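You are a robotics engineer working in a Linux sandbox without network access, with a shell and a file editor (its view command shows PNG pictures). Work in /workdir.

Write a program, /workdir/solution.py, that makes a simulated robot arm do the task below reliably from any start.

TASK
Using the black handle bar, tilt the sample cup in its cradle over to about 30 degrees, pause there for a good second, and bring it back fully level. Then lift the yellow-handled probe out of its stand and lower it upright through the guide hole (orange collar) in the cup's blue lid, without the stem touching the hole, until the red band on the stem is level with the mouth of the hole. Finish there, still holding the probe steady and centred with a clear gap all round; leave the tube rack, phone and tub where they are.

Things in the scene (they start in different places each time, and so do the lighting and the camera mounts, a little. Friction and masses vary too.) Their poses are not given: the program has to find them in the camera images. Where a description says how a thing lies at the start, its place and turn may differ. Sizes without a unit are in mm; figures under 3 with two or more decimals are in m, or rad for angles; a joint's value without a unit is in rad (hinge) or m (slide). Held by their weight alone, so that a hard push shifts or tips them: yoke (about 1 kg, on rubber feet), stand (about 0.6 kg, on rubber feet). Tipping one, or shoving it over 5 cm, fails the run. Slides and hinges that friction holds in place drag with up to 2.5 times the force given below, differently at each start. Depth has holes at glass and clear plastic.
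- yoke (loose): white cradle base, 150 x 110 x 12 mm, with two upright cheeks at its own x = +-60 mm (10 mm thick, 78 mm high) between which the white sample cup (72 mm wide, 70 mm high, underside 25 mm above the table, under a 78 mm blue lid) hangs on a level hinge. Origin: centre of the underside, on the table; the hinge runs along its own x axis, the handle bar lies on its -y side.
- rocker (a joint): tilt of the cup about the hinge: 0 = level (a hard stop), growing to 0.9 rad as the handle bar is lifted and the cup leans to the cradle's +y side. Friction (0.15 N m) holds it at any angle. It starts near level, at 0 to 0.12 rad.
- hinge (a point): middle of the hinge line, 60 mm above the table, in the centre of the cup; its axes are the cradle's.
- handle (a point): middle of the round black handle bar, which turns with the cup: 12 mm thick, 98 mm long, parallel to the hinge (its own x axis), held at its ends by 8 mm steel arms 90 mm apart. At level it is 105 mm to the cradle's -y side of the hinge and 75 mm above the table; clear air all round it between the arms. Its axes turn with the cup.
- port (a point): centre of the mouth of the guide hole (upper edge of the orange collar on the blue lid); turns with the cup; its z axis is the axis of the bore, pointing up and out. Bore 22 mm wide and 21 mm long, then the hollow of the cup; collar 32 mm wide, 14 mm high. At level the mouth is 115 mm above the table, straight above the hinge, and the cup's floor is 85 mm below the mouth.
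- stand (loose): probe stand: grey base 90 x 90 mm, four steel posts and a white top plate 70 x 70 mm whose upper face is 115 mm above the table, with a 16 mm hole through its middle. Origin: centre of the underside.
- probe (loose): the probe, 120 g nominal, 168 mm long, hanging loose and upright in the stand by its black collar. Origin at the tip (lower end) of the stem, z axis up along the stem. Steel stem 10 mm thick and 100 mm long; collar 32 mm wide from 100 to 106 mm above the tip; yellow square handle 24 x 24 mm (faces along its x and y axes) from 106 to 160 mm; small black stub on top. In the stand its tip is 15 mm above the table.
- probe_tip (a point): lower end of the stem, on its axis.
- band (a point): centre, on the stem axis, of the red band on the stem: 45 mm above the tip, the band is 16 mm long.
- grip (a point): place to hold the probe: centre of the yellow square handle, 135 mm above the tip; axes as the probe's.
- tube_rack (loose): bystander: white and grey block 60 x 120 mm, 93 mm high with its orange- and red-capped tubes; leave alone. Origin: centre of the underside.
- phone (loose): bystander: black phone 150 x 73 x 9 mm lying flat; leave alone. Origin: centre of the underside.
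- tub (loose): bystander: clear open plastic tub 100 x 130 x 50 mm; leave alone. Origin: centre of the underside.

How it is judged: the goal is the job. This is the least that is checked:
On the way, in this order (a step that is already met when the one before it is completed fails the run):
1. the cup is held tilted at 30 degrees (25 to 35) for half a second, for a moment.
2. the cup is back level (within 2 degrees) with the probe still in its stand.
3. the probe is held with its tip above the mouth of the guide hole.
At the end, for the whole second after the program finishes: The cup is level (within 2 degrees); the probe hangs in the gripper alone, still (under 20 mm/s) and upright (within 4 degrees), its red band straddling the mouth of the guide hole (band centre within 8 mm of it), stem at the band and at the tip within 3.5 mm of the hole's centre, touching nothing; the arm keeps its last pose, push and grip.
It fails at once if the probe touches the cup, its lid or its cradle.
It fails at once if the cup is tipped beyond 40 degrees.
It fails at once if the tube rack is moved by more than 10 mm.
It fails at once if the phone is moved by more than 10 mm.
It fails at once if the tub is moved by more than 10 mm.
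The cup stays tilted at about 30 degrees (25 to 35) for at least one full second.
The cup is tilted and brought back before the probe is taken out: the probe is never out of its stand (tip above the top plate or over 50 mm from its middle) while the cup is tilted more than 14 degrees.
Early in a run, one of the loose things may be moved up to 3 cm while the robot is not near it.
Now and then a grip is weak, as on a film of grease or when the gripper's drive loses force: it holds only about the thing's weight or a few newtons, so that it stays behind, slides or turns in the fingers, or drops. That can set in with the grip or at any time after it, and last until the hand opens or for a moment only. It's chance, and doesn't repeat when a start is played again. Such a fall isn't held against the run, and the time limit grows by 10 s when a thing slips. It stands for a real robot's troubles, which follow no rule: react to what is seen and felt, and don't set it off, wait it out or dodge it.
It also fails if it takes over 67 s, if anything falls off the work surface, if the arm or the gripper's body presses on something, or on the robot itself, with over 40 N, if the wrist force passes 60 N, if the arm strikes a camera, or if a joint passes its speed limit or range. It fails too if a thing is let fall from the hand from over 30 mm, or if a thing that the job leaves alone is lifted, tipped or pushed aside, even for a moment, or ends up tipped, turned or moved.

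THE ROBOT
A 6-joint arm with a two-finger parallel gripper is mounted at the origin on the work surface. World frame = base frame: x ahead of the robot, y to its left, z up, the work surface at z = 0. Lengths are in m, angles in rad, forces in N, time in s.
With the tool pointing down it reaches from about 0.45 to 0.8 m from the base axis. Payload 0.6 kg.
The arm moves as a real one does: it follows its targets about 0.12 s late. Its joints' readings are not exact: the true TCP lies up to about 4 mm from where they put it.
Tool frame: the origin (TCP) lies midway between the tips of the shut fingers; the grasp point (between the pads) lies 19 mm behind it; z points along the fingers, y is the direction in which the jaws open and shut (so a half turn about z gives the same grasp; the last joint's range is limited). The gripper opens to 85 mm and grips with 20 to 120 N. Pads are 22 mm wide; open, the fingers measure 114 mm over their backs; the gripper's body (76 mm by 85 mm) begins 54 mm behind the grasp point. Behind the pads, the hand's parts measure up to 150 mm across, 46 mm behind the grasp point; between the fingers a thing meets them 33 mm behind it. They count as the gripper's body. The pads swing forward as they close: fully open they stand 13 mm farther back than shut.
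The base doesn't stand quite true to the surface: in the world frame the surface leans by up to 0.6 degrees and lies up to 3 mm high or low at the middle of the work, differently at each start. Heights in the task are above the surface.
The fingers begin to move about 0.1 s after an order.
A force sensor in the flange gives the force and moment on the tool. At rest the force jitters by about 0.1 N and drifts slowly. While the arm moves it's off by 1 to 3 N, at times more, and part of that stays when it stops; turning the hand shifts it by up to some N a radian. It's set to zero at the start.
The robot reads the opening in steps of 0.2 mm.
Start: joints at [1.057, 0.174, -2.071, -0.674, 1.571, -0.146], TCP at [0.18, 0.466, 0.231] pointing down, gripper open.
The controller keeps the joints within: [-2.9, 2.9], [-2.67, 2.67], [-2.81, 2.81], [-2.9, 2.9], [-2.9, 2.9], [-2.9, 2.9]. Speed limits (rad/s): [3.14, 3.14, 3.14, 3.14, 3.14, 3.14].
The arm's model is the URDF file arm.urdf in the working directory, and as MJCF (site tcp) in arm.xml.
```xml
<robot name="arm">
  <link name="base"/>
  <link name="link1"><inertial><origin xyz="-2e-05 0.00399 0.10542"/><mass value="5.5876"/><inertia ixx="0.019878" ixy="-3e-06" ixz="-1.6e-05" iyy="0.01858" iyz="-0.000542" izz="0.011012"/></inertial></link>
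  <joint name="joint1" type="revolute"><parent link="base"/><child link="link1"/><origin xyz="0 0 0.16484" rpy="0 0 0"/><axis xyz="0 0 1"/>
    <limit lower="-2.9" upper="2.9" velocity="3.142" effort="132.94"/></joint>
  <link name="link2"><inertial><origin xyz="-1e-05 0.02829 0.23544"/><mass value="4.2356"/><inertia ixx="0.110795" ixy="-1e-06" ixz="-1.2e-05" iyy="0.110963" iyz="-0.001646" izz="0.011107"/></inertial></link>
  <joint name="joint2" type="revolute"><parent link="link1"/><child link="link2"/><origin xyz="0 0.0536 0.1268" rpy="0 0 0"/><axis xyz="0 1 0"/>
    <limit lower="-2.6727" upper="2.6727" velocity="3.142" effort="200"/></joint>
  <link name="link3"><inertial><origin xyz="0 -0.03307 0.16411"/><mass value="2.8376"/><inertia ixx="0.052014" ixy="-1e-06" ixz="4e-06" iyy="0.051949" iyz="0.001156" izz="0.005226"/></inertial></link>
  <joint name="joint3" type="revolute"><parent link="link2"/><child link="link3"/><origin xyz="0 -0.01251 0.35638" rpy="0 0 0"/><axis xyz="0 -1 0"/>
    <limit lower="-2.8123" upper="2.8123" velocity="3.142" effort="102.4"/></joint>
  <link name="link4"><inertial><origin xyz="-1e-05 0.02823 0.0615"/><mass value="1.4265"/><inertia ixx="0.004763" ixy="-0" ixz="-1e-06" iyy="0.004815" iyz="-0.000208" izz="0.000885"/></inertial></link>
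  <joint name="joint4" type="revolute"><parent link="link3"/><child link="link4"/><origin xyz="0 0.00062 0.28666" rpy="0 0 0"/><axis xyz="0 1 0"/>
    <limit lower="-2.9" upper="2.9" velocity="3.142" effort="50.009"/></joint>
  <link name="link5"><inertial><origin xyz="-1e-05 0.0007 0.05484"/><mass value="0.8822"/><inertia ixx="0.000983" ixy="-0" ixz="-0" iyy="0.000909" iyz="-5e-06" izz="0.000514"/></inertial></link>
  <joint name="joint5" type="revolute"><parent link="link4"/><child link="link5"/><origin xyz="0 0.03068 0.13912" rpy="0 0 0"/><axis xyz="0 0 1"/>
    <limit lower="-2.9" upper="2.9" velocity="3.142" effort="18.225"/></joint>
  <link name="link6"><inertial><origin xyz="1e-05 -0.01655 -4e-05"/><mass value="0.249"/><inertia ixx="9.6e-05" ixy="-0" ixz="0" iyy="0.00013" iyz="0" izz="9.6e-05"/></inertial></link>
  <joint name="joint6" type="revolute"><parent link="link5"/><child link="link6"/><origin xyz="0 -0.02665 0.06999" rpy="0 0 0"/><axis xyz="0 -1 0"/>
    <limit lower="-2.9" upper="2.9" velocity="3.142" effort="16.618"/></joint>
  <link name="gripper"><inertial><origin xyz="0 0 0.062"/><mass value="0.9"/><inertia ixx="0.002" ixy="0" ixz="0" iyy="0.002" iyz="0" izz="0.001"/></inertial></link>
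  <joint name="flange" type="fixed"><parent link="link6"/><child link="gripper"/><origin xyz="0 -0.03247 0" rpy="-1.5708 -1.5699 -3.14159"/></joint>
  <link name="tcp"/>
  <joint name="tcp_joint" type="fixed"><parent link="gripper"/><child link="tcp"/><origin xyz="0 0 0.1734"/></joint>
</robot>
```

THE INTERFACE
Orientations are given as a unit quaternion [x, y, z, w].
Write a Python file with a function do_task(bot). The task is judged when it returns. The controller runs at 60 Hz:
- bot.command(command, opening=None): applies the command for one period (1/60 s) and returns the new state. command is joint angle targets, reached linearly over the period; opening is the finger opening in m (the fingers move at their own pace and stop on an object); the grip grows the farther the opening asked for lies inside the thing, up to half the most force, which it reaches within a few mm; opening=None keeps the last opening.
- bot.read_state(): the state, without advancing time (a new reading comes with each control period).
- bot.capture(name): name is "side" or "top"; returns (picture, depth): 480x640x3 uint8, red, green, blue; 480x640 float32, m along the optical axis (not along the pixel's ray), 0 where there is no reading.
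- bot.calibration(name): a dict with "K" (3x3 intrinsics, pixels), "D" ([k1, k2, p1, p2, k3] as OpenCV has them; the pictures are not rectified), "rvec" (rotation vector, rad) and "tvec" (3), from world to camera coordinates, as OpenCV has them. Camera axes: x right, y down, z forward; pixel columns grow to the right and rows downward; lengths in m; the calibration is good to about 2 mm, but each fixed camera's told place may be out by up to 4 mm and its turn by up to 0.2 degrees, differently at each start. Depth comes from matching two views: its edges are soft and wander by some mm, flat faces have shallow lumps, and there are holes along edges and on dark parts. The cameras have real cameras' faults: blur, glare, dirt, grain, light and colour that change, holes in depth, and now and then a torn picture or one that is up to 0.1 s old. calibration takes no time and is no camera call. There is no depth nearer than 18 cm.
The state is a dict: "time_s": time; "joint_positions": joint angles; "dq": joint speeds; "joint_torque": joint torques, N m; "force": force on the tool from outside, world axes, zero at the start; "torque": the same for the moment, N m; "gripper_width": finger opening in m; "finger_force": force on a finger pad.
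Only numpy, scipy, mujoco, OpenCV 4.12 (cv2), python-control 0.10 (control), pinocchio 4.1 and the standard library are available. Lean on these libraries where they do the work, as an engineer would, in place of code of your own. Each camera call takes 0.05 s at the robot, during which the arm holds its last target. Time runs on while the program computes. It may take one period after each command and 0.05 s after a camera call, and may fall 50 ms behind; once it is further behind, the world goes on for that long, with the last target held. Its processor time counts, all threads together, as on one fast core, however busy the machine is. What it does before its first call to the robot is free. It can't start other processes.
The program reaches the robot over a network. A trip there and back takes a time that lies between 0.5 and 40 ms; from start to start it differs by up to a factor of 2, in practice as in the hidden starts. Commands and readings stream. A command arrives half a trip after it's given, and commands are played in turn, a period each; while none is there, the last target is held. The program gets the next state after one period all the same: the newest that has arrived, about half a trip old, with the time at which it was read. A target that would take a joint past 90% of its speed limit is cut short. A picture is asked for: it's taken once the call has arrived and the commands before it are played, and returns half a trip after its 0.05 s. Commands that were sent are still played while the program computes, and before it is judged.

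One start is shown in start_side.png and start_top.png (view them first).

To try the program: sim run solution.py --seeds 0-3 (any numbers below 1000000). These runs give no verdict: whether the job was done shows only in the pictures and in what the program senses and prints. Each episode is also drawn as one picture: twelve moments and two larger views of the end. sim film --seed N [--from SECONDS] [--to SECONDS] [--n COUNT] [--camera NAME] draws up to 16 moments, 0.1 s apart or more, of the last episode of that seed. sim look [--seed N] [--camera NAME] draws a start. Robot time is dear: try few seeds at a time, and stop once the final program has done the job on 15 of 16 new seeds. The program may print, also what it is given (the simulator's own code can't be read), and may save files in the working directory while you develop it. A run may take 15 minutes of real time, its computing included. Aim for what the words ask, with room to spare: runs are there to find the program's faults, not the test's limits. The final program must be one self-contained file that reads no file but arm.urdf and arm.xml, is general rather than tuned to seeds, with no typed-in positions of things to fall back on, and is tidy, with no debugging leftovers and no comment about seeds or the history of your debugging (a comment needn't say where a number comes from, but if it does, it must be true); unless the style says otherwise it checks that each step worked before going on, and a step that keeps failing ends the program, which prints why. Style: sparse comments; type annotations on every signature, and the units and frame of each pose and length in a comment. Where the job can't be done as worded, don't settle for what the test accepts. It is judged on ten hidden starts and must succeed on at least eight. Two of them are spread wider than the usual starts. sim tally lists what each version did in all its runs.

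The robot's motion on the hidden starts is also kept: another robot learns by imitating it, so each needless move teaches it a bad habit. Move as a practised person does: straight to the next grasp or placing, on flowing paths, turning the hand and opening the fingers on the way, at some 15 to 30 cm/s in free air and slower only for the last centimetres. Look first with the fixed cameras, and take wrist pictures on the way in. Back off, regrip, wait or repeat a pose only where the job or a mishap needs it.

View /workdir/start_side.png

View /workdir/start_top.png

```bash
cd /workdir; ls -la; cat arm.xml; sim --help; sim run --help; sim look --help; sim film --help; nproc; python -V
```

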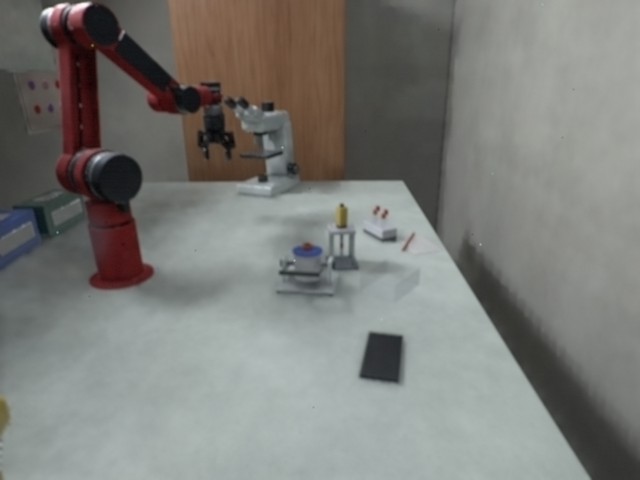

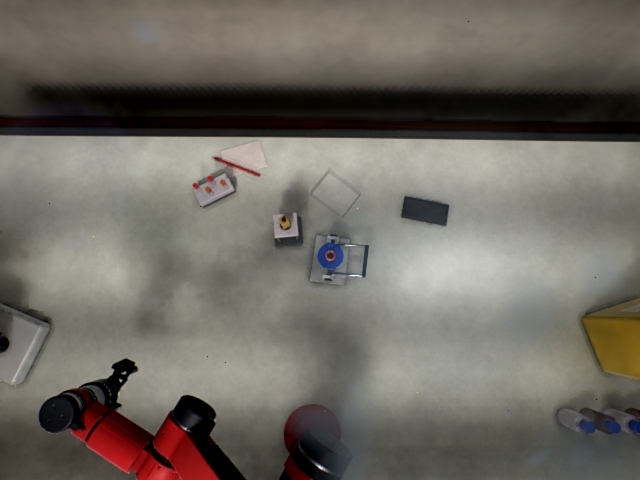

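```text
total 592
drwxr-xr-x  3 agent agent   4096 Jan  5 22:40 .
drwxr-xr-x 23 root  root    4096 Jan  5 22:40 ..
-rw-r--r--  1 agent agent   3061 Jan  1  1970 arm.urdf
-rw-r--r--  1 agent agent   2100 Jan  1  1970 arm.xml
drwxr-xr-x  2 agent agent   4096 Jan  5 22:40 pics
-rw-r--r--  1 agent agent 281825 Jan  1  1970 start_side.png
-rw-r--r--  1 agent agent 299392 Jan  1  1970 start_top.png
<mujoco model="arm">
  <compiler angle="radian" eulerseq="XYZ"/>
  <worldbody>
    <body name="link1" pos="0 0 0.16484" euler="0 0 0">
      <joint name="joint1" axis="0 0 1" range="-2.9 2.9" armature="1.93"/>
      <inertial pos="-2e-05 0.00399 0.10542" mass="5.5876" fullinertia="0.019878 0.01858 0.011012 -3e-06 -1.6e-05 -0.000542"/>
      <body name="link2" pos="0 0.0536 0.1268" euler="0 0 0">
        <joint name="joint2" axis="0 1 0" range="-2.6727 2.6727" armature="3.21"/>
        <inertial pos="-1e-05 0.02829 0.23544" mass="4.2356" fullinertia="0.110795 0.110963 0.011107 -1e-06 -1.2e-05 -0.001646"/>
        <body name="link3" pos="0 -0.01251 0.35638" euler="0 0 0">
          <joint name="joint3" axis="0 -1 0" range="-2.8123 2.8123" armature="1.12"/>
          <inertial pos="0 -0.03307 0.16411" mass="2.8376" fullinertia="0.052014 0.051949 0.005226 -1e-06 4e-06 0.001156"/>
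          <body name="link4" pos="0 0.00062 0.28666" euler="0 0 0">
            <joint name="joint4" axis="0 1 0" range="-2.9 2.9" armature="0.336"/>
            <inertial pos="-1e-05 0.02823 0.0615" mass="1.4265" fullinertia="0.004763 0.004815 0.000885 -0 -1e-06 -0.000208"/>
            <body name="link5" pos="0 0.03068 0.13912" euler="0 0 0">
              <joint name="joint5" axis="0 0 1" range="-2.9 2.9" armature="0.106"/>
              <inertial pos="-1e-05 0.0007 0.05484" mass="0.8822" fullinertia="0.000983 0.000909 0.000514 -0 -0 -5e-06"/>
              <body name="link6" pos="0 -0.02665 0.06999" euler="0 0 0">
                <joint name="joint6" axis="0 -1 0" range="-2.9 2.9" armature="0.0956"/>
                <inertial pos="1e-05 -0.01655 -4e-05" mass="0.249" fullinertia="9.6e-05 0.00013 9.6e-05 -0 0 0"/>
                <body name="gripper" pos="0 -0.03247 0" euler="-1.5708 -1.5699 -3.14159">
                  <inertial pos="0 0 0.062" mass="0.9" diaginertia="0.002 0.002 0.001"/>
                  <site name="tcp" pos="0 0 0.1734"/>
                </body>
              </body>
            </body>
          </body>
        </body>
      </body>
    </body>
  </worldbody>
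</mujoco>usage: sim [-h] {run,look,film,tally} ...

positional arguments:
  {run,look,film,tally}

options:
  -h, --help            show this help message and exit
usage: sim run [-h] [--seeds SEEDS] [--film] program

positional arguments:
  program

options:
  -h, --help     show this help message and exit
  --seeds SEEDS
  --film
usage: sim look [-h] [--seed SEED] [--camera CAMERA]

options:
  -h, --help       show this help message and exit
  --seed SEED
  --camera CAMERA
usage: sim film [-h] [--seed SEED] [--from START] [--to STOP] [--n N]
                [--camera CAMERA]

options:
  -h, --help       show this help message and exit
  --seed SEED
  --from START
  --to STOP
  --n N
  --camera CAMERA
4
Python 3.13.15
```

```bash
cd /workdir; mkdir -p dev data; cat > dev/grab.py <<'E'
import numpy as np, pickle, time
def do_task(bot):
    d={'cal':{n:bot.calibration(n) for n in('side','top')},'s':bot.read_state(),'im':{'side':[],'top':[]}}
    for i in range(4):
        for n in('side','top'):
            d['im'][n].append(bot.capture(n))
    print(d['cal'],d['s'],bot.read_state()['time_s'])
    pickle.dump(d,open('data/g_%d.pkl'%int(abs(d['cal']['top']['tvec'][0])*1e6),'wb'))
E
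time sim run dev/grab.py --seeds 0-5; ls -lat data pics
```

```text
seed 0: ran (1.73 s)
  peaks (forces smoothed over 0.04 s; joint_speed as a share of its limit): {'wrist_N': 0.02, 'joint_speed': 0.0}
  printed:
    {'side': {'K': array([[438.34666667,   0.        , 319.5       ],
           [  0.        , 438.34666667, 239.5       ],
           [  0.        ,   0.        ,   1.        ]]), 'D': array([-0.05,  0.06,  0.  ,  0.  ,  0.  ]), 'rvec': array([1.91470414, 0.01247238, 0.00627489]), 'tvec': array([-0.59109207,  0.08987866,  1.21179894])}, 'top': {'K': array([[391.58,   0.  , 319.92],
           [  0.  , 391.13, 238.51],
           [  0.  ,   0.  ,   1.  ]]), 'D': array([-0.05389,  0.05909, -0.00084,  0.00067, -0.01916]), 'rvec': array([ 2.12096197, -2.13415556,  0.18516684]), 'tvec': array([-0.03081324,  0.59687432,  1.15009198])}} {'time_s': 0.0, 'joint_positions': array([ 1.05671817,  0.17969702, -2.070888  , -0.66864183,  1.57080244,
           -0.14620695]), 'dq': array([ 0.001932  , -0.00112862, -0.00291   , -0.00010265, -0.00189036,
            0.0001717 ]), 'joint_torque': array([-5.44278062e-02, -2.23211454e+01,  1.73545420e+01, -4.61587661e+00,
           -1.87585894e-03,  9.65702801e-03]), 'force': array([0., 0., 0.]), 'torque': array([-5.94275916e-05, -8.36165200e-04,  5.05805025e-04]), 'finger_force': 0.0, 'gripper_width': 0.08544} 0.4333
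seed 1: ran (1.72 s)
  peaks (forces smoothed over 0.04 s; joint_speed as a share of its limit): {'wrist_N': 0.05, 'joint_speed': 0.0}
  printed:
    {'side': {'K': array([[438.34666667,   0.        , 319.5       ],
           [  0.        , 438.34666667, 239.5       ],
           [  0.        ,   0.        ,   1.        ]]), 'D': array([-0.05,  0.06,  0.  ,  0.  ,  0.  ]), 'rvec': array([ 1.93486037, -0.02770039, -0.02914988]), 'tvec': array([-0.58380223,  0.1149322 ,  1.20655039])}, 'top': {'K': array([[391.58,   0.  , 319.92],
           [  0.  , 391.13, 238.51],
           [  0.  ,   0.  ,   1.  ]]), 'D': array([-0.05389,  0.05909, -0.00084,  0.00067, -0.01916]), 'rvec': array([ 2.10702977, -2.14993767,  0.18806044]), 'tvec': array([-0.00955291,  0.59619734,  1.17196117])}} {'time_s': 0.0, 'joint_positions': array([ 1.05678556,  0.17371952, -2.08009691, -0.66856071,  1.57081809,
           -0.14619841]), 'dq': array([ 0.00031745,  0.00021143, -0.00210848, -0.00054679,  0.00352598,
            0.00238841]), 'joint_torque': array([-1.56241832e-01, -2.41607395e+01,  1.58360352e+01, -4.68142087e+00,
            2.05482225e-02,  2.23967479e-02]), 'force': array([0., 0., 0.]), 'torque': array([0.00969163, 0.00646071, 0.00365191]), 'finger_force': 0.0, 'gripper_width': 0.08544} 0.425
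seed 2: ran (1.72 s)
  peaks (forces smoothed over 0.04 s; joint_speed as a share of its limit): {'wrist_N': 0.03, 'joint_speed': 0.0}
  printed:
    {'side': {'K': array([[438.34666667,   0.        , 319.5       ],
           [  0.        , 438.34666667, 239.5       ],
           [  0.        ,   0.        ,   1.        ]]), 'D': array([-0.05,  0.06,  0.  ,  0.  ,  0.  ]), 'rvec': array([1.95232123, 0.00580121, 0.01572773]), 'tvec': array([-0.597294  ,  0.07920663,  1.20501203])}, 'top': {'K': array([[391.58,   0.  , 319.92],
           [  0.  , 391.13, 238.51],
           [  0.  ,   0.  ,   1.  ]]), 'D': array([-0.05389,  0.05909, -0.00084,  0.00067, -0.01916]), 'rvec': array([ 2.15299633, -2.11752131,  0.21544055]), 'tvec': array([-0.04398632,  0.59785591,  1.16997277])}} {'time_s': 0.0, 'joint_positions': array([ 1.05671616,  0.17372559, -2.07089317, -0.66865186,  1.57079884,
           -0.14619589]), 'dq': array([-0.00043428, -0.00142844,  0.00206633,  0.00111184,  0.00204661,
           -0.0019756 ]), 'joint_torque': array([ 1.73721262e-02, -2.44655675e+01,  1.73902889e+01, -4.61103929e+00,
           -1.17714468e-03, -1.73028418e-02]), 'force': array([0., 0., 0.]), 'torque': array([-0.00014878,  0.00140798,  0.00106175]), 'finger_force': 0.0, 'gripper_width': 0.08544} 0.425
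seed 3: ran (1.74 s)
  peaks (forces smoothed over 0.04 s; joint_speed as a share of its limit): {'wrist_N': 0.03, 'joint_speed': 0.0}
  printed:
    {'side': {'K': array([[438.34666667,   0.        , 319.5       ],
           [  0.        , 438.34666667, 239.5       ],
           [  0.        ,   0.        ,   1.        ]]), 'D': array([-0.05,  0.06,  0.  ,  0.  ,  0.  ]), 'rvec': array([1.91793941, 0.01345062, 0.01789977]), 'tvec': array([-0.57537406,  0.08818189,  1.18497403])}, 'top': {'K': array([[391.58,   0.  , 319.92],
           [  0.  , 391.13, 238.51],
           [  0.  ,   0.  ,   1.  ]]), 'D': array([-0.05389,  0.05909, -0.00084,  0.00067, -0.01916]), 'rvec': array([ 2.15593163, -2.1082797 ,  0.1580902 ]), 'tvec': array([-0.01912108,  0.57573188,  1.18058593])}} {'time_s': 0.0, 'joint_positions': array([ 1.05662752,  0.17971727, -2.07089415, -0.66860905,  1.57077634,
           -0.14620019]), 'dq': array([-0.00060513,  0.00131353,  0.00044066,  0.00188422, -0.00034985,
           -0.00144677]), 'joint_torque': array([ 1.97081706e-01, -2.24753715e+01,  1.73207737e+01, -4.58541057e+00,
            2.00572752e-02, -3.43764474e-03]), 'force': array([0., 0., 0.]), 'torque': array([-0.00762968,  0.00119502,  0.0058163 ]), 'finger_force': 0.0, 'gripper_width': 0.08544} 0.4417
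seed 4: ran (1.73 s)
  peaks (forces smoothed over 0.04 s; joint_speed as a share of its limit): {'wrist_N': 0.03, 'joint_speed': 0.0}
  printed:
    {'side': {'K': array([[438.34666667,   0.        , 319.5       ],
           [  0.        , 438.34666667, 239.5       ],
           [  0.        ,   0.        ,   1.        ]]), 'D': array([-0.05,  0.06,  0.  ,  0.  ,  0.  ]), 'rvec': array([ 1.93518529,  0.04006612, -0.0326626 ]), 'tvec': array([-0.5590174 ,  0.09585907,  1.25796728])}, 'top': {'K': array([[391.58,   0.  , 319.92],
           [  0.  , 391.13, 238.51],
           [  0.  ,   0.  ,   1.  ]]), 'D': array([-0.05389,  0.05909, -0.00084,  0.00067, -0.01916]), 'rvec': array([ 2.13367493, -2.10818635,  0.17894148]), 'tvec': array([-0.02186022,  0.59924809,  1.17716144])}} {'time_s': 0.0, 'joint_positions': array([ 1.05676122,  0.17372566, -2.07089405, -0.66863626,  1.57080979,
           -0.14620056]), 'dq': array([ 0.0001239 ,  0.00055405,  0.00013499, -0.00128314, -0.00093756,
            0.00067478]), 'joint_torque': array([-1.57154648e-01, -2.42411280e+01,  1.74994834e+01, -4.61356530e+00,
           -2.51914492e-02, -1.31505592e-02]), 'force': array([0., 0., 0.]), 'torque': array([ 0.00135345, -0.00253139,  0.01184569]), 'finger_force': 0.0, 'gripper_width': 0.08544} 0.4333
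seed 5: ran (1.74 s)
  peaks (forces smoothed over 0.04 s; joint_speed as a share of its limit): {'wrist_N': 0.03, 'joint_speed': 0.0}
  printed:
    {'side': {'K': array([[438.34666667,   0.        , 319.5       ],
           [  0.        , 438.34666667, 239.5       ],
           [  0.        ,   0.        ,   1.        ]]), 'D': array([-0.05,  0.06,  0.  ,  0.  ,  0.  ]), 'rvec': array([ 1.90961919, -0.0259498 , -0.01646636]), 'tvec': array([-0.5740803 ,  0.13234175,  1.20419206])}, 'top': {'K': array([[391.58,   0.  , 319.92],
           [  0.  , 391.13, 238.51],
           [  0.  ,   0.  ,   1.  ]]), 'D': array([-0.05389,  0.05909, -0.00084,  0.00067, -0.01916]), 'rvec': array([ 2.12063435, -2.1505671 ,  0.19414682]), 'tvec': array([-0.02349369,  0.58745756,  1.16398864])}} {'time_s': 0.0, 'joint_positions': array([ 1.05673389,  0.17372215, -2.07089473, -0.66865759,  1.57081168,
           -0.14620454]), 'dq': array([ 0.00119566,  0.00250421, -0.00089494, -0.00244944,  0.00117363,
           -0.00015214]), 'joint_torque': array([-3.53142833e-02, -2.45382724e+01,  1.73555777e+01, -4.59002798e+00,
           -3.19036008e-02,  1.12112510e-02]), 'force': array([0., 0., 0.]), 'torque': array([-0.01140018, -0.00400957, -0.00097259]), 'finger_force': 0.0, 'gripper_width': 0.08544} 0.4417
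6 run
data:
total 100832
-rw-r--r-- 1 agent agent 17205278 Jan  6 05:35 g_23493.pkl
drwxr-xr-x 2 agent agent     4096 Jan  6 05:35 .
-rw-r--r-- 1 agent agent 17205278 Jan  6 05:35 g_21860.pkl
-rw-r--r-- 1 agent agent 17205278 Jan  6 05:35 g_30813.pkl
-rw-r--r-- 1 agent agent 17205278 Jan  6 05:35 g_9552.pkl
-rw-r--r-- 1 agent agent 17205278 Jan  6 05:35 g_43986.pkl
-rw-r--r-- 1 agent agent 17205278 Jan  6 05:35 g_19121.pkl
drwxr-xr-x 5 agent agent     4096 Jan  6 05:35 ..

pics:
total 8
drwxr-xr-x 5 agent agent 4096 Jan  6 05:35 ..
drwxr-xr-x 2 agent agent 4096 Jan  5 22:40 .

real	0m18.035s
user	0m0.037s
sys	0m0.007s
```

```bash
cd /workdir; cd data; mv g_30813.pkl g0.pkl; mv g_9552.pkl g1.pkl; mv g_43986.pkl g2.pkl; mv g_19121.pkl g3.pkl; mv g_21860.pkl g4.pkl; mv g_23493.pkl g5.pkl; cd ..; cat > dev/v.py <<'E'
import numpy as np, pickle, cv2
rows=[];full=[]
for s in range(6):
    d=pickle.load(open(f'data/g{s}.pkl','rb'))
    full.append(np.hstack([d['im'][n][0][0] for n in('side','top')]))
    for n in ('side','top'):
        c=d['cal'][n];R=cv2.Rodrigues(c['rvec'])[0];print(n,-R.T@c['tvec'])
cv2.imwrite('pics/full.png',np.vstack([np.hstack(full[i:i+2]) for i in(0,2,4)])[...,::-1])
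E
python dev/v.py; time sim look --seed 7; sim look --seed 8 --camera top
```

View /workdir/pics/full.png

```text
side [ 0.59211077 -1.10719626  0.49944564]
top [ 0.3852012  -0.03756615  1.23698374]
side [ 0.59581982 -1.08957911  0.51731462]
top [ 0.38037441 -0.02017385  1.25854831]
side [ 0.58631979 -1.09086931  0.53039707]
top [ 0.37741511 -0.01169102  1.2592156 ]
side [ 0.56665911 -1.08389952  0.49704535]
top [ 0.38039532 -0.0234993   1.25712495]
side [ 0.610408   -1.11537307  0.53620527]
top [ 0.37802751 -0.03144644  1.26546099]
side [ 0.57575777 -1.09741134  0.51122636]
top [ 0.37910103 -0.01909085  1.24757598]
picture: /workdir/pics/look_1.png
picture: /workdir/pics/look_2.png

real	0m3.409s
user	0m0.036s
sys	0m0.008s
```

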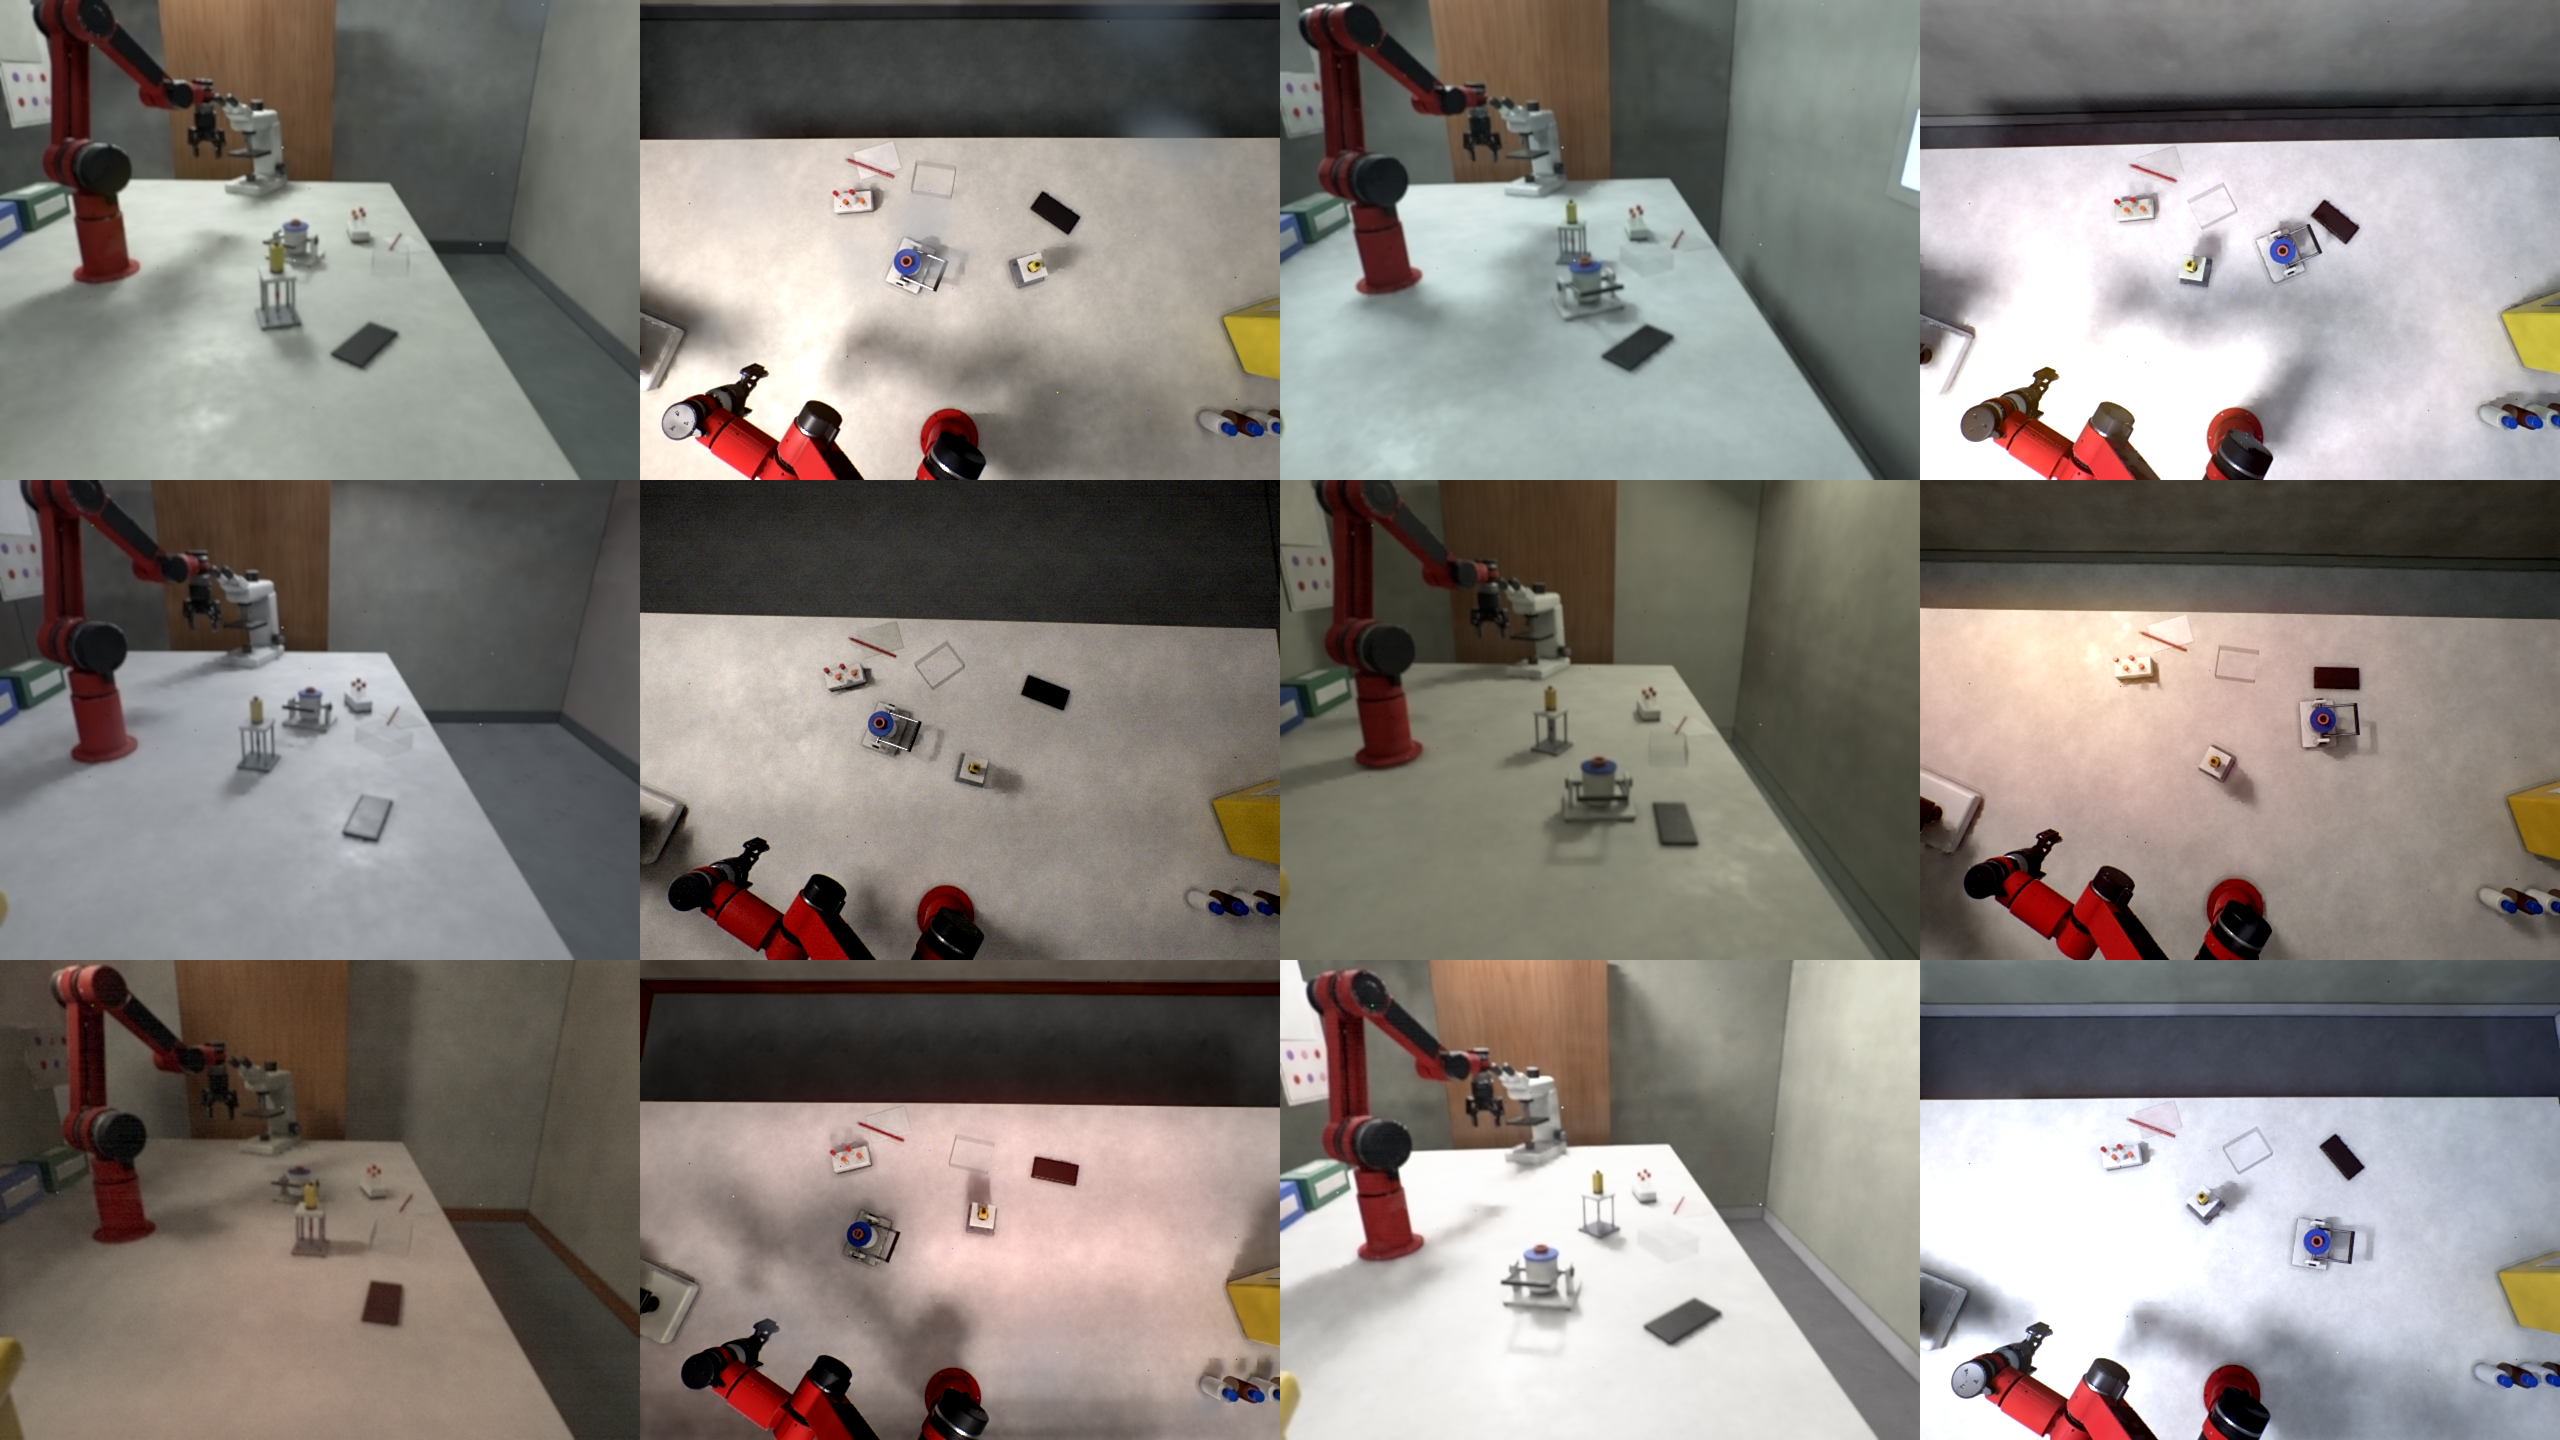

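```bash
cd /workdir; cat > dev/v2.py <<'E'
import numpy as np, pickle, cv2
from scipy.spatial.transform import Rotation as Ro
def cloud(c,dep):
    u,v=np.meshgrid(np.arange(640.),np.arange(480.))
    n=cv2.undistortPoints(np.stack([u,v],-1).reshape(-1,1,2),c['K'],c['D']).reshape(480,640,2)
    R=cv2.Rodrigues(c['rvec'])[0]
    return (np.dstack([n,np.ones((480,640))])*dep[...,None]-c['tvec'])@R
cs={0:[(272,264),(390,268),(295,245),(278,285)],1:[(366,252),(274,268),(305,285),(292,232)],2:[(246,245),(333,290),(309,230),(258,255)],3:[(406,242),(297,284),(318,310),(272,242)],4:[(226,276),(342,256),(297,225),(310,258)],5:[(400,283),(284,241),(262,315),(318,243)]}
rows=[]
for s in range(6):
    d=pickle.load(open(f'data/g{s}.pkl','rb'));r=[]
    for n,(u,v) in zip(('top','top','side','side'),cs[s]):
        im,dep=d['im'][n][0];P=cloud(d['cal'][n],dep)
        h=cv2.applyColorMap(np.clip((P[...,2]+.01)/.19*255,0,255).astype('u1'),cv2.COLORMAP_TURBO);h[dep==0]=0
        for a in(im[...,::-1],h): r.append(cv2.resize(a[v-45:v+45,u-40:u+40],None,fx=4,fy=4,interpolation=cv2.INTER_NEAREST))
    rows.append(np.hstack(r))
cv2.imwrite('pics/z.png',np.vstack(rows[:3]));cv2.imwrite('pics/z2.png',np.vstack(rows[3:]))
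E
python dev/v2.py
```

View /workdir/pics/z.png

View /workdir/pics/z2.png

View /workdir/pics/look_1.png

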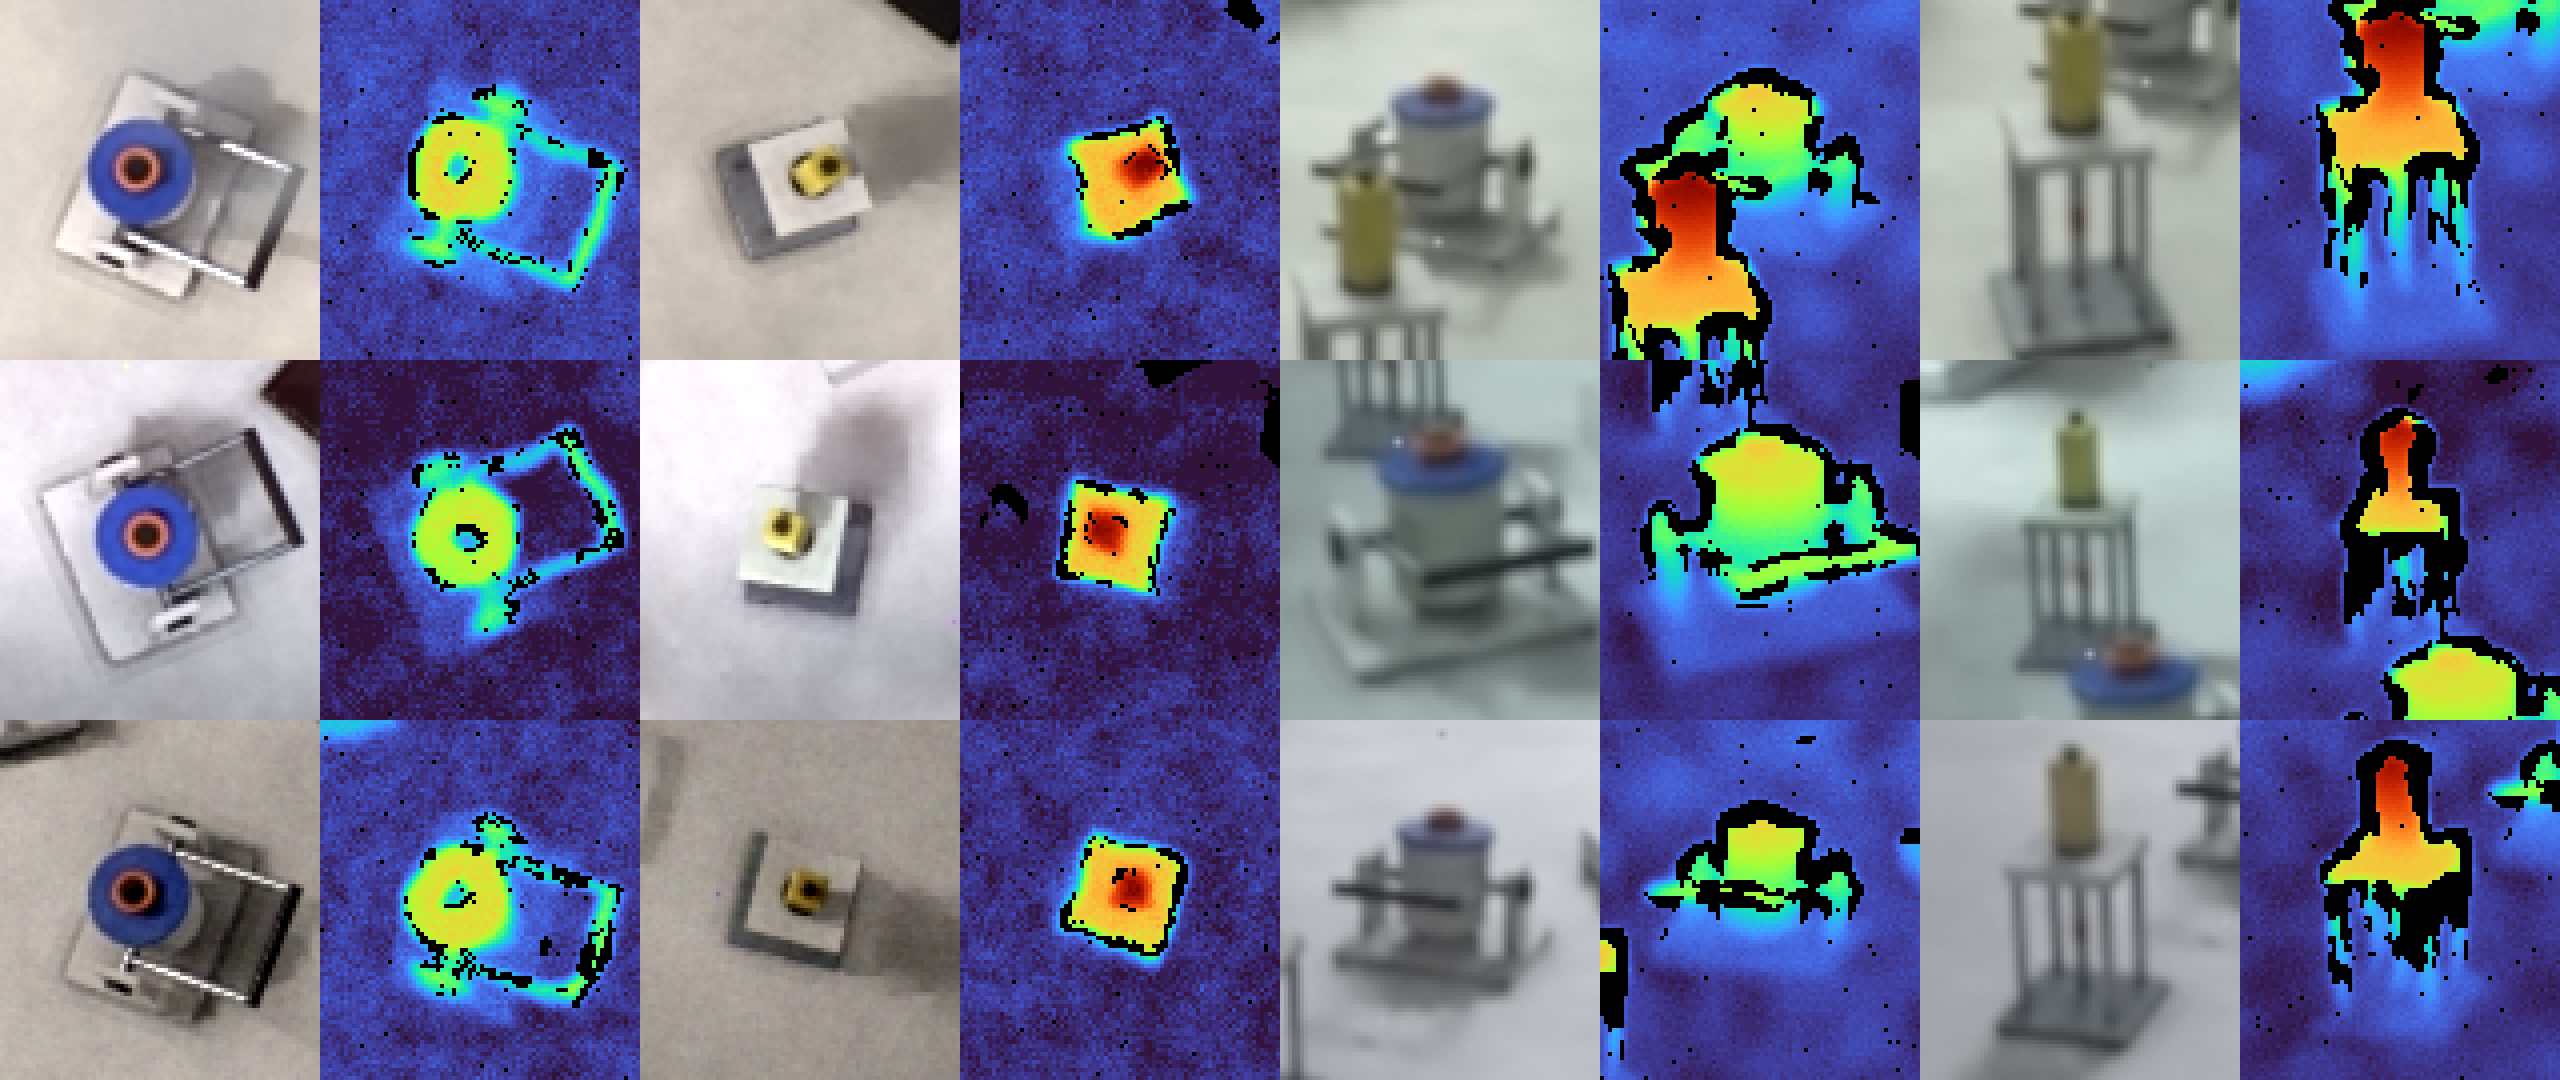

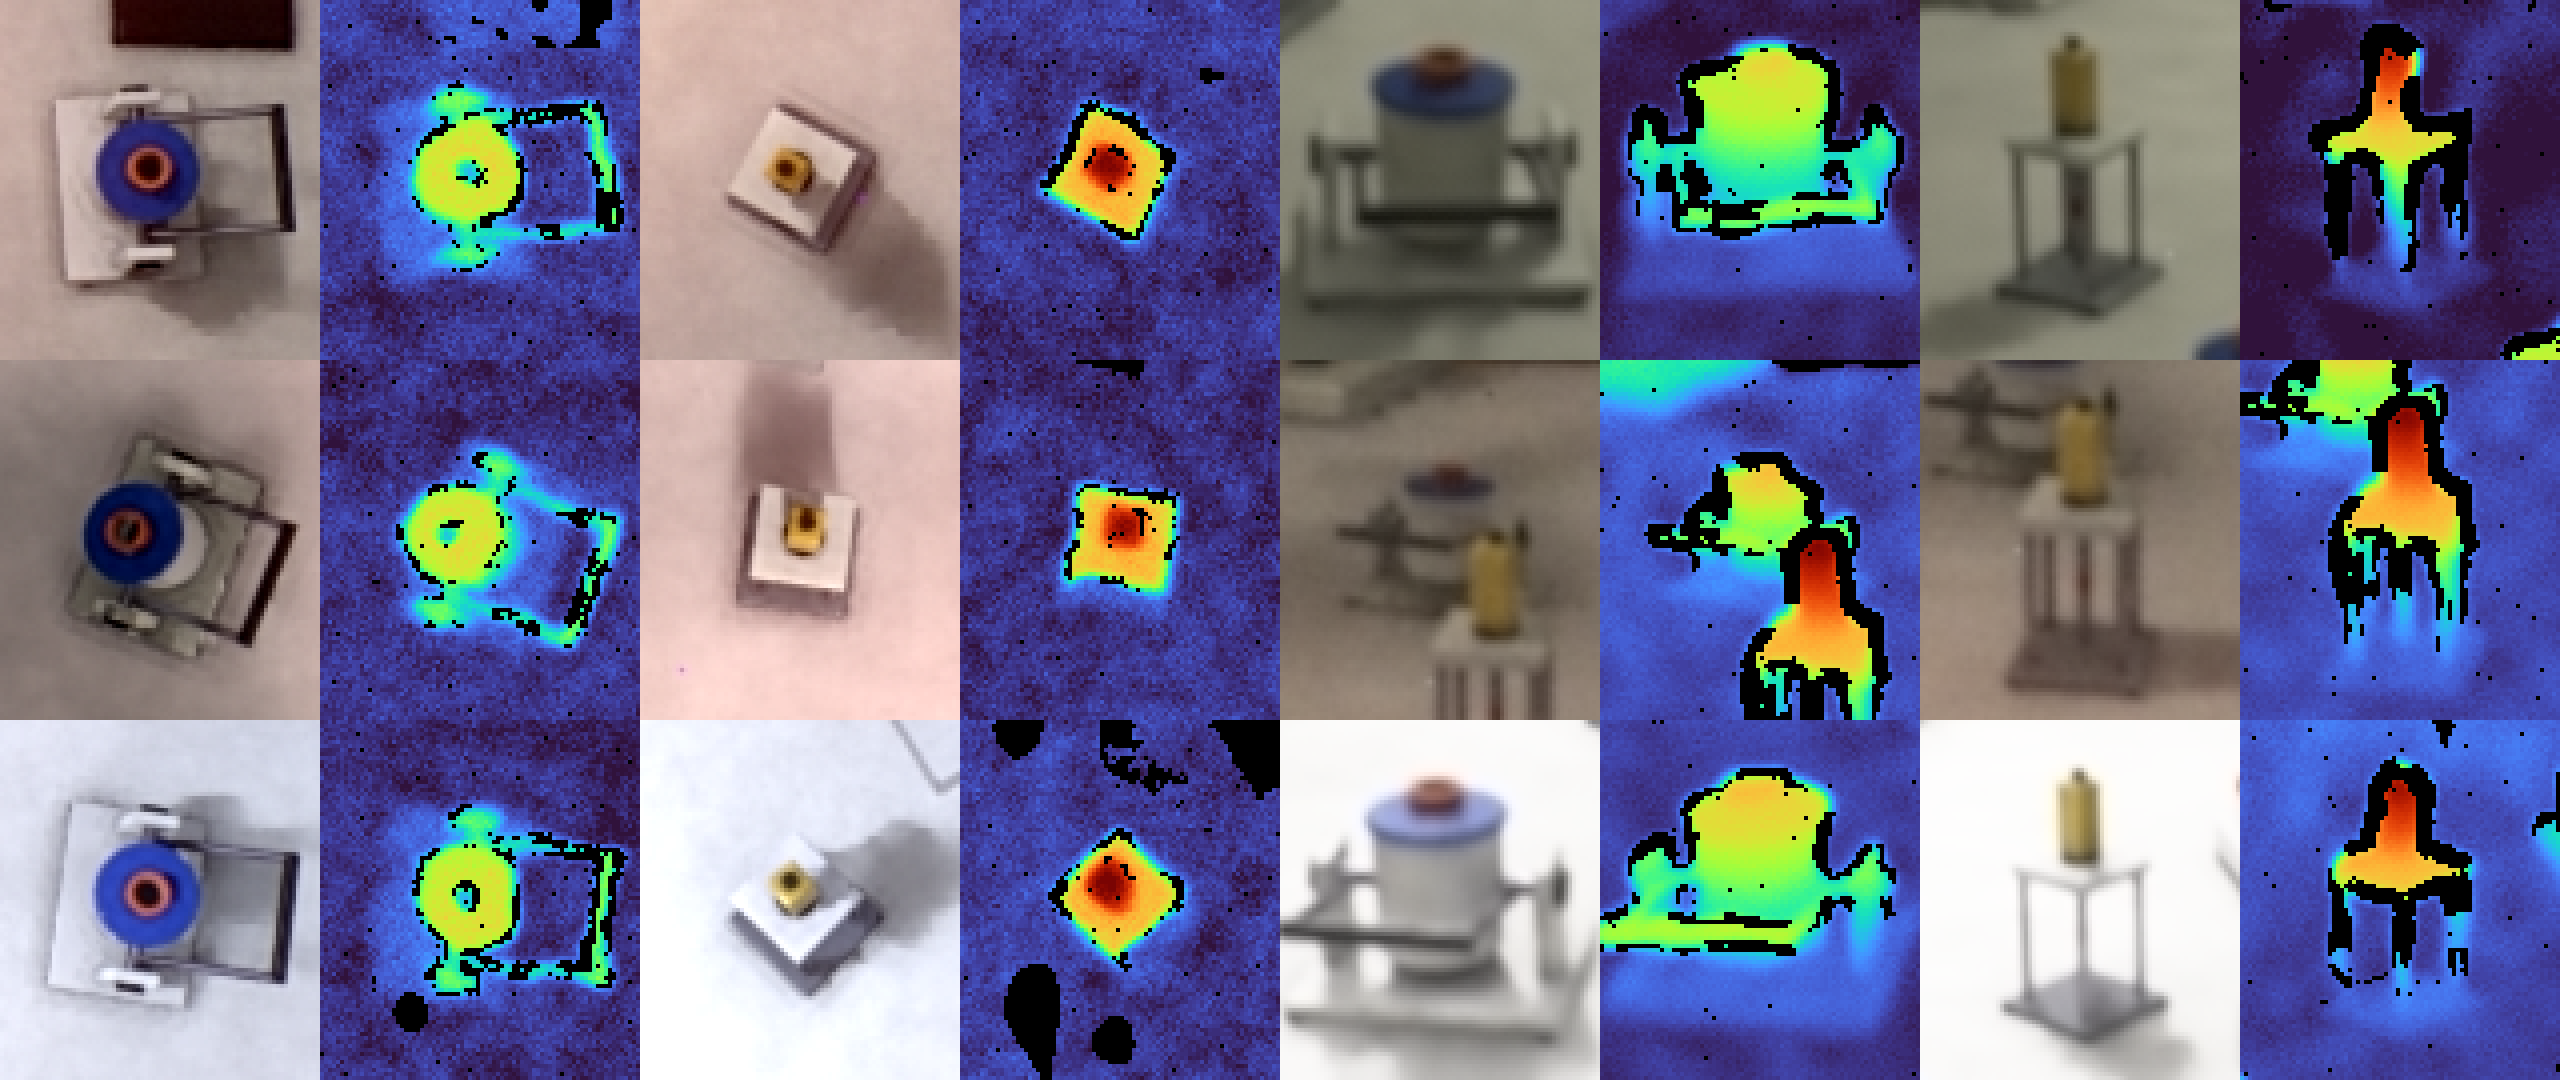

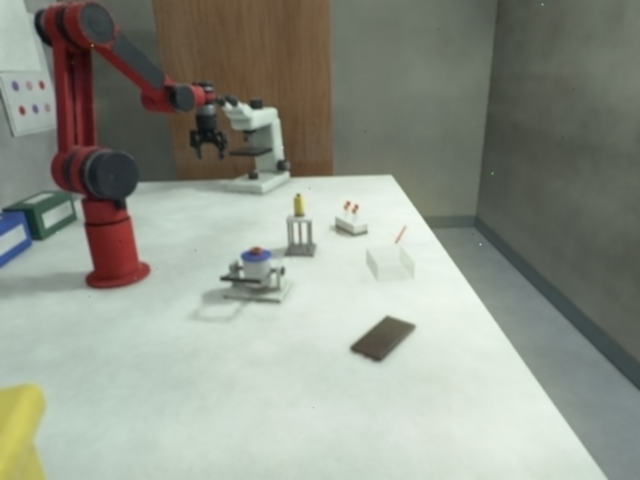

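```bash
cd /workdir; cat > dev/v3.py <<'E'
exec(open('dev/v2.py').read().split('rows=[]')[0])
r=[]
for s in range(6):
    d=pickle.load(open(f'data/g{s}.pkl','rb'))
    u,v=cs[s][1]
    im=np.mean([a[0] for a in d['im']['top']],0).astype('u1')
    r.append(cv2.resize(im[v-22:v+20,u-20:u+22,::-1],None,fx=12,fy=12,interpolation=cv2.INTER_CUBIC))
    for n in('top','side'):
      for k in (0,3):
        dep=d['im'][n][k][1];P=cloud(d['cal'][n],dep)
        m=(dep>0)&(P[...,0]>.3)&(P[...,0]<.85)&(abs(P[...,1])<.4)&(abs(P[...,2])<.025)
        Q=P[m]
        for i in range(4):
            A=np.c_[Q[:,0]-.6,Q[:,1],np.ones(len(Q))];c=np.linalg.lstsq(A,Q[:,2],rcond=None)[0];e=Q[:,2]-A@c;Q=Q[abs(e)<2.5*e.std()]
        print(s,n,np.degrees(c[:2]).round(2),(c[2]*1e3).round(1),(e.std()*1e3).round(1),'noise',(d['im'][n][k][0].astype(float)-d['im'][n][1][0])[200:300,200:400].std().round(1), d['im'][n][k][0][200:300,200:400].mean((0,1)).round(1))
cv2.imwrite('pics/z.png',np.vstack([np.hstack(r[:3]),np.hstack(r[3:])]))
E
python dev/v3.py
```

View /workdir/pics/z.png

```text
0 top [-0.02  0.33] 1.2 3.3 noise 1.0 [197.6 188.8 183.7]
0 top [-0.05  0.38] 1.0 3.3 noise 0.9 [193.  184.4 179.4]
0 side [-0.17  0.53] 3.0 2.6 noise 0.7 [175.8 181.5 172.1]
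0 side [-0.1   0.41] 3.0 2.7 noise 0.7 [175.9 181.7 172.2]
1 top [-0.55  0.08] -7.5 3.5 noise 1.1 [205.5 201.1 209.1]
1 top [-0.53  0.14] -7.4 3.5 noise 1.1 [205.5 201.1 209.1]
1 side [-0.6   0.01] -2.3 2.5 noise 3.6 [163.1 178.3 176.2]
1 side [-0.6   0.02] -2.4 2.5 noise 6.0 [163.4 178.8 176.8]
2 top [0.32 0.42] -1.0 3.3 noise 6.0 [151.  143.2 137.1]
2 top [0.37 0.4 ] -1.0 3.4 noise 4.5 [150.9 143.  137. ]
2 side [0.35 0.47] -0.5 2.4 noise 0.8 [162.  165.3 169.9]
2 side [0.3  0.53] -0.4 2.3 noise 0.9 [161.9 165.2 169.8]
3 top [ 0.67 -0.02] 0.7 3.4 noise 1.6 [204.2 174.9 164.4]
3 top [0.61 0.03] 0.9 3.5 noise 1.8 [195.3 166.9 156.8]
3 side [ 0.72 -0.21] -6.3 2.8 noise 0.8 [138.4 137.2 120. ]
3 side [ 0.73 -0.11] -6.1 2.7 noise 0.8 [138.5 137.2 120.1]
4 top [-0.36 -0.06] -2.0 3.4 noise 4.0 [190.7 162.9 157.8]
4 top [-0.41 -0.1 ] -2.3 3.4 noise 14.5 [190.3 162.5 157.3]
4 side [-0.41  0.09] 4.3 2.2 noise 3.0 [126.7 112.5  99.3]
4 side [-0.43  0.06] 4.1 2.2 noise 4.5 [127.3 113.1  99.8]
5 top [0.   0.47] -0.2 3.5 noise 0.9 [226.3 228.1 238.3]
5 top [0.05 0.47] -0.2 3.4 noise 0.6 [227.3 229.  238.9]
5 side [0.09 0.56] 2.7 2.6 noise 0.6 [237.  235.4 234.4]
5 side [-0.01  0.64] 2.9 2.7 noise 0.6 [237.1 235.5 234.5]
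```

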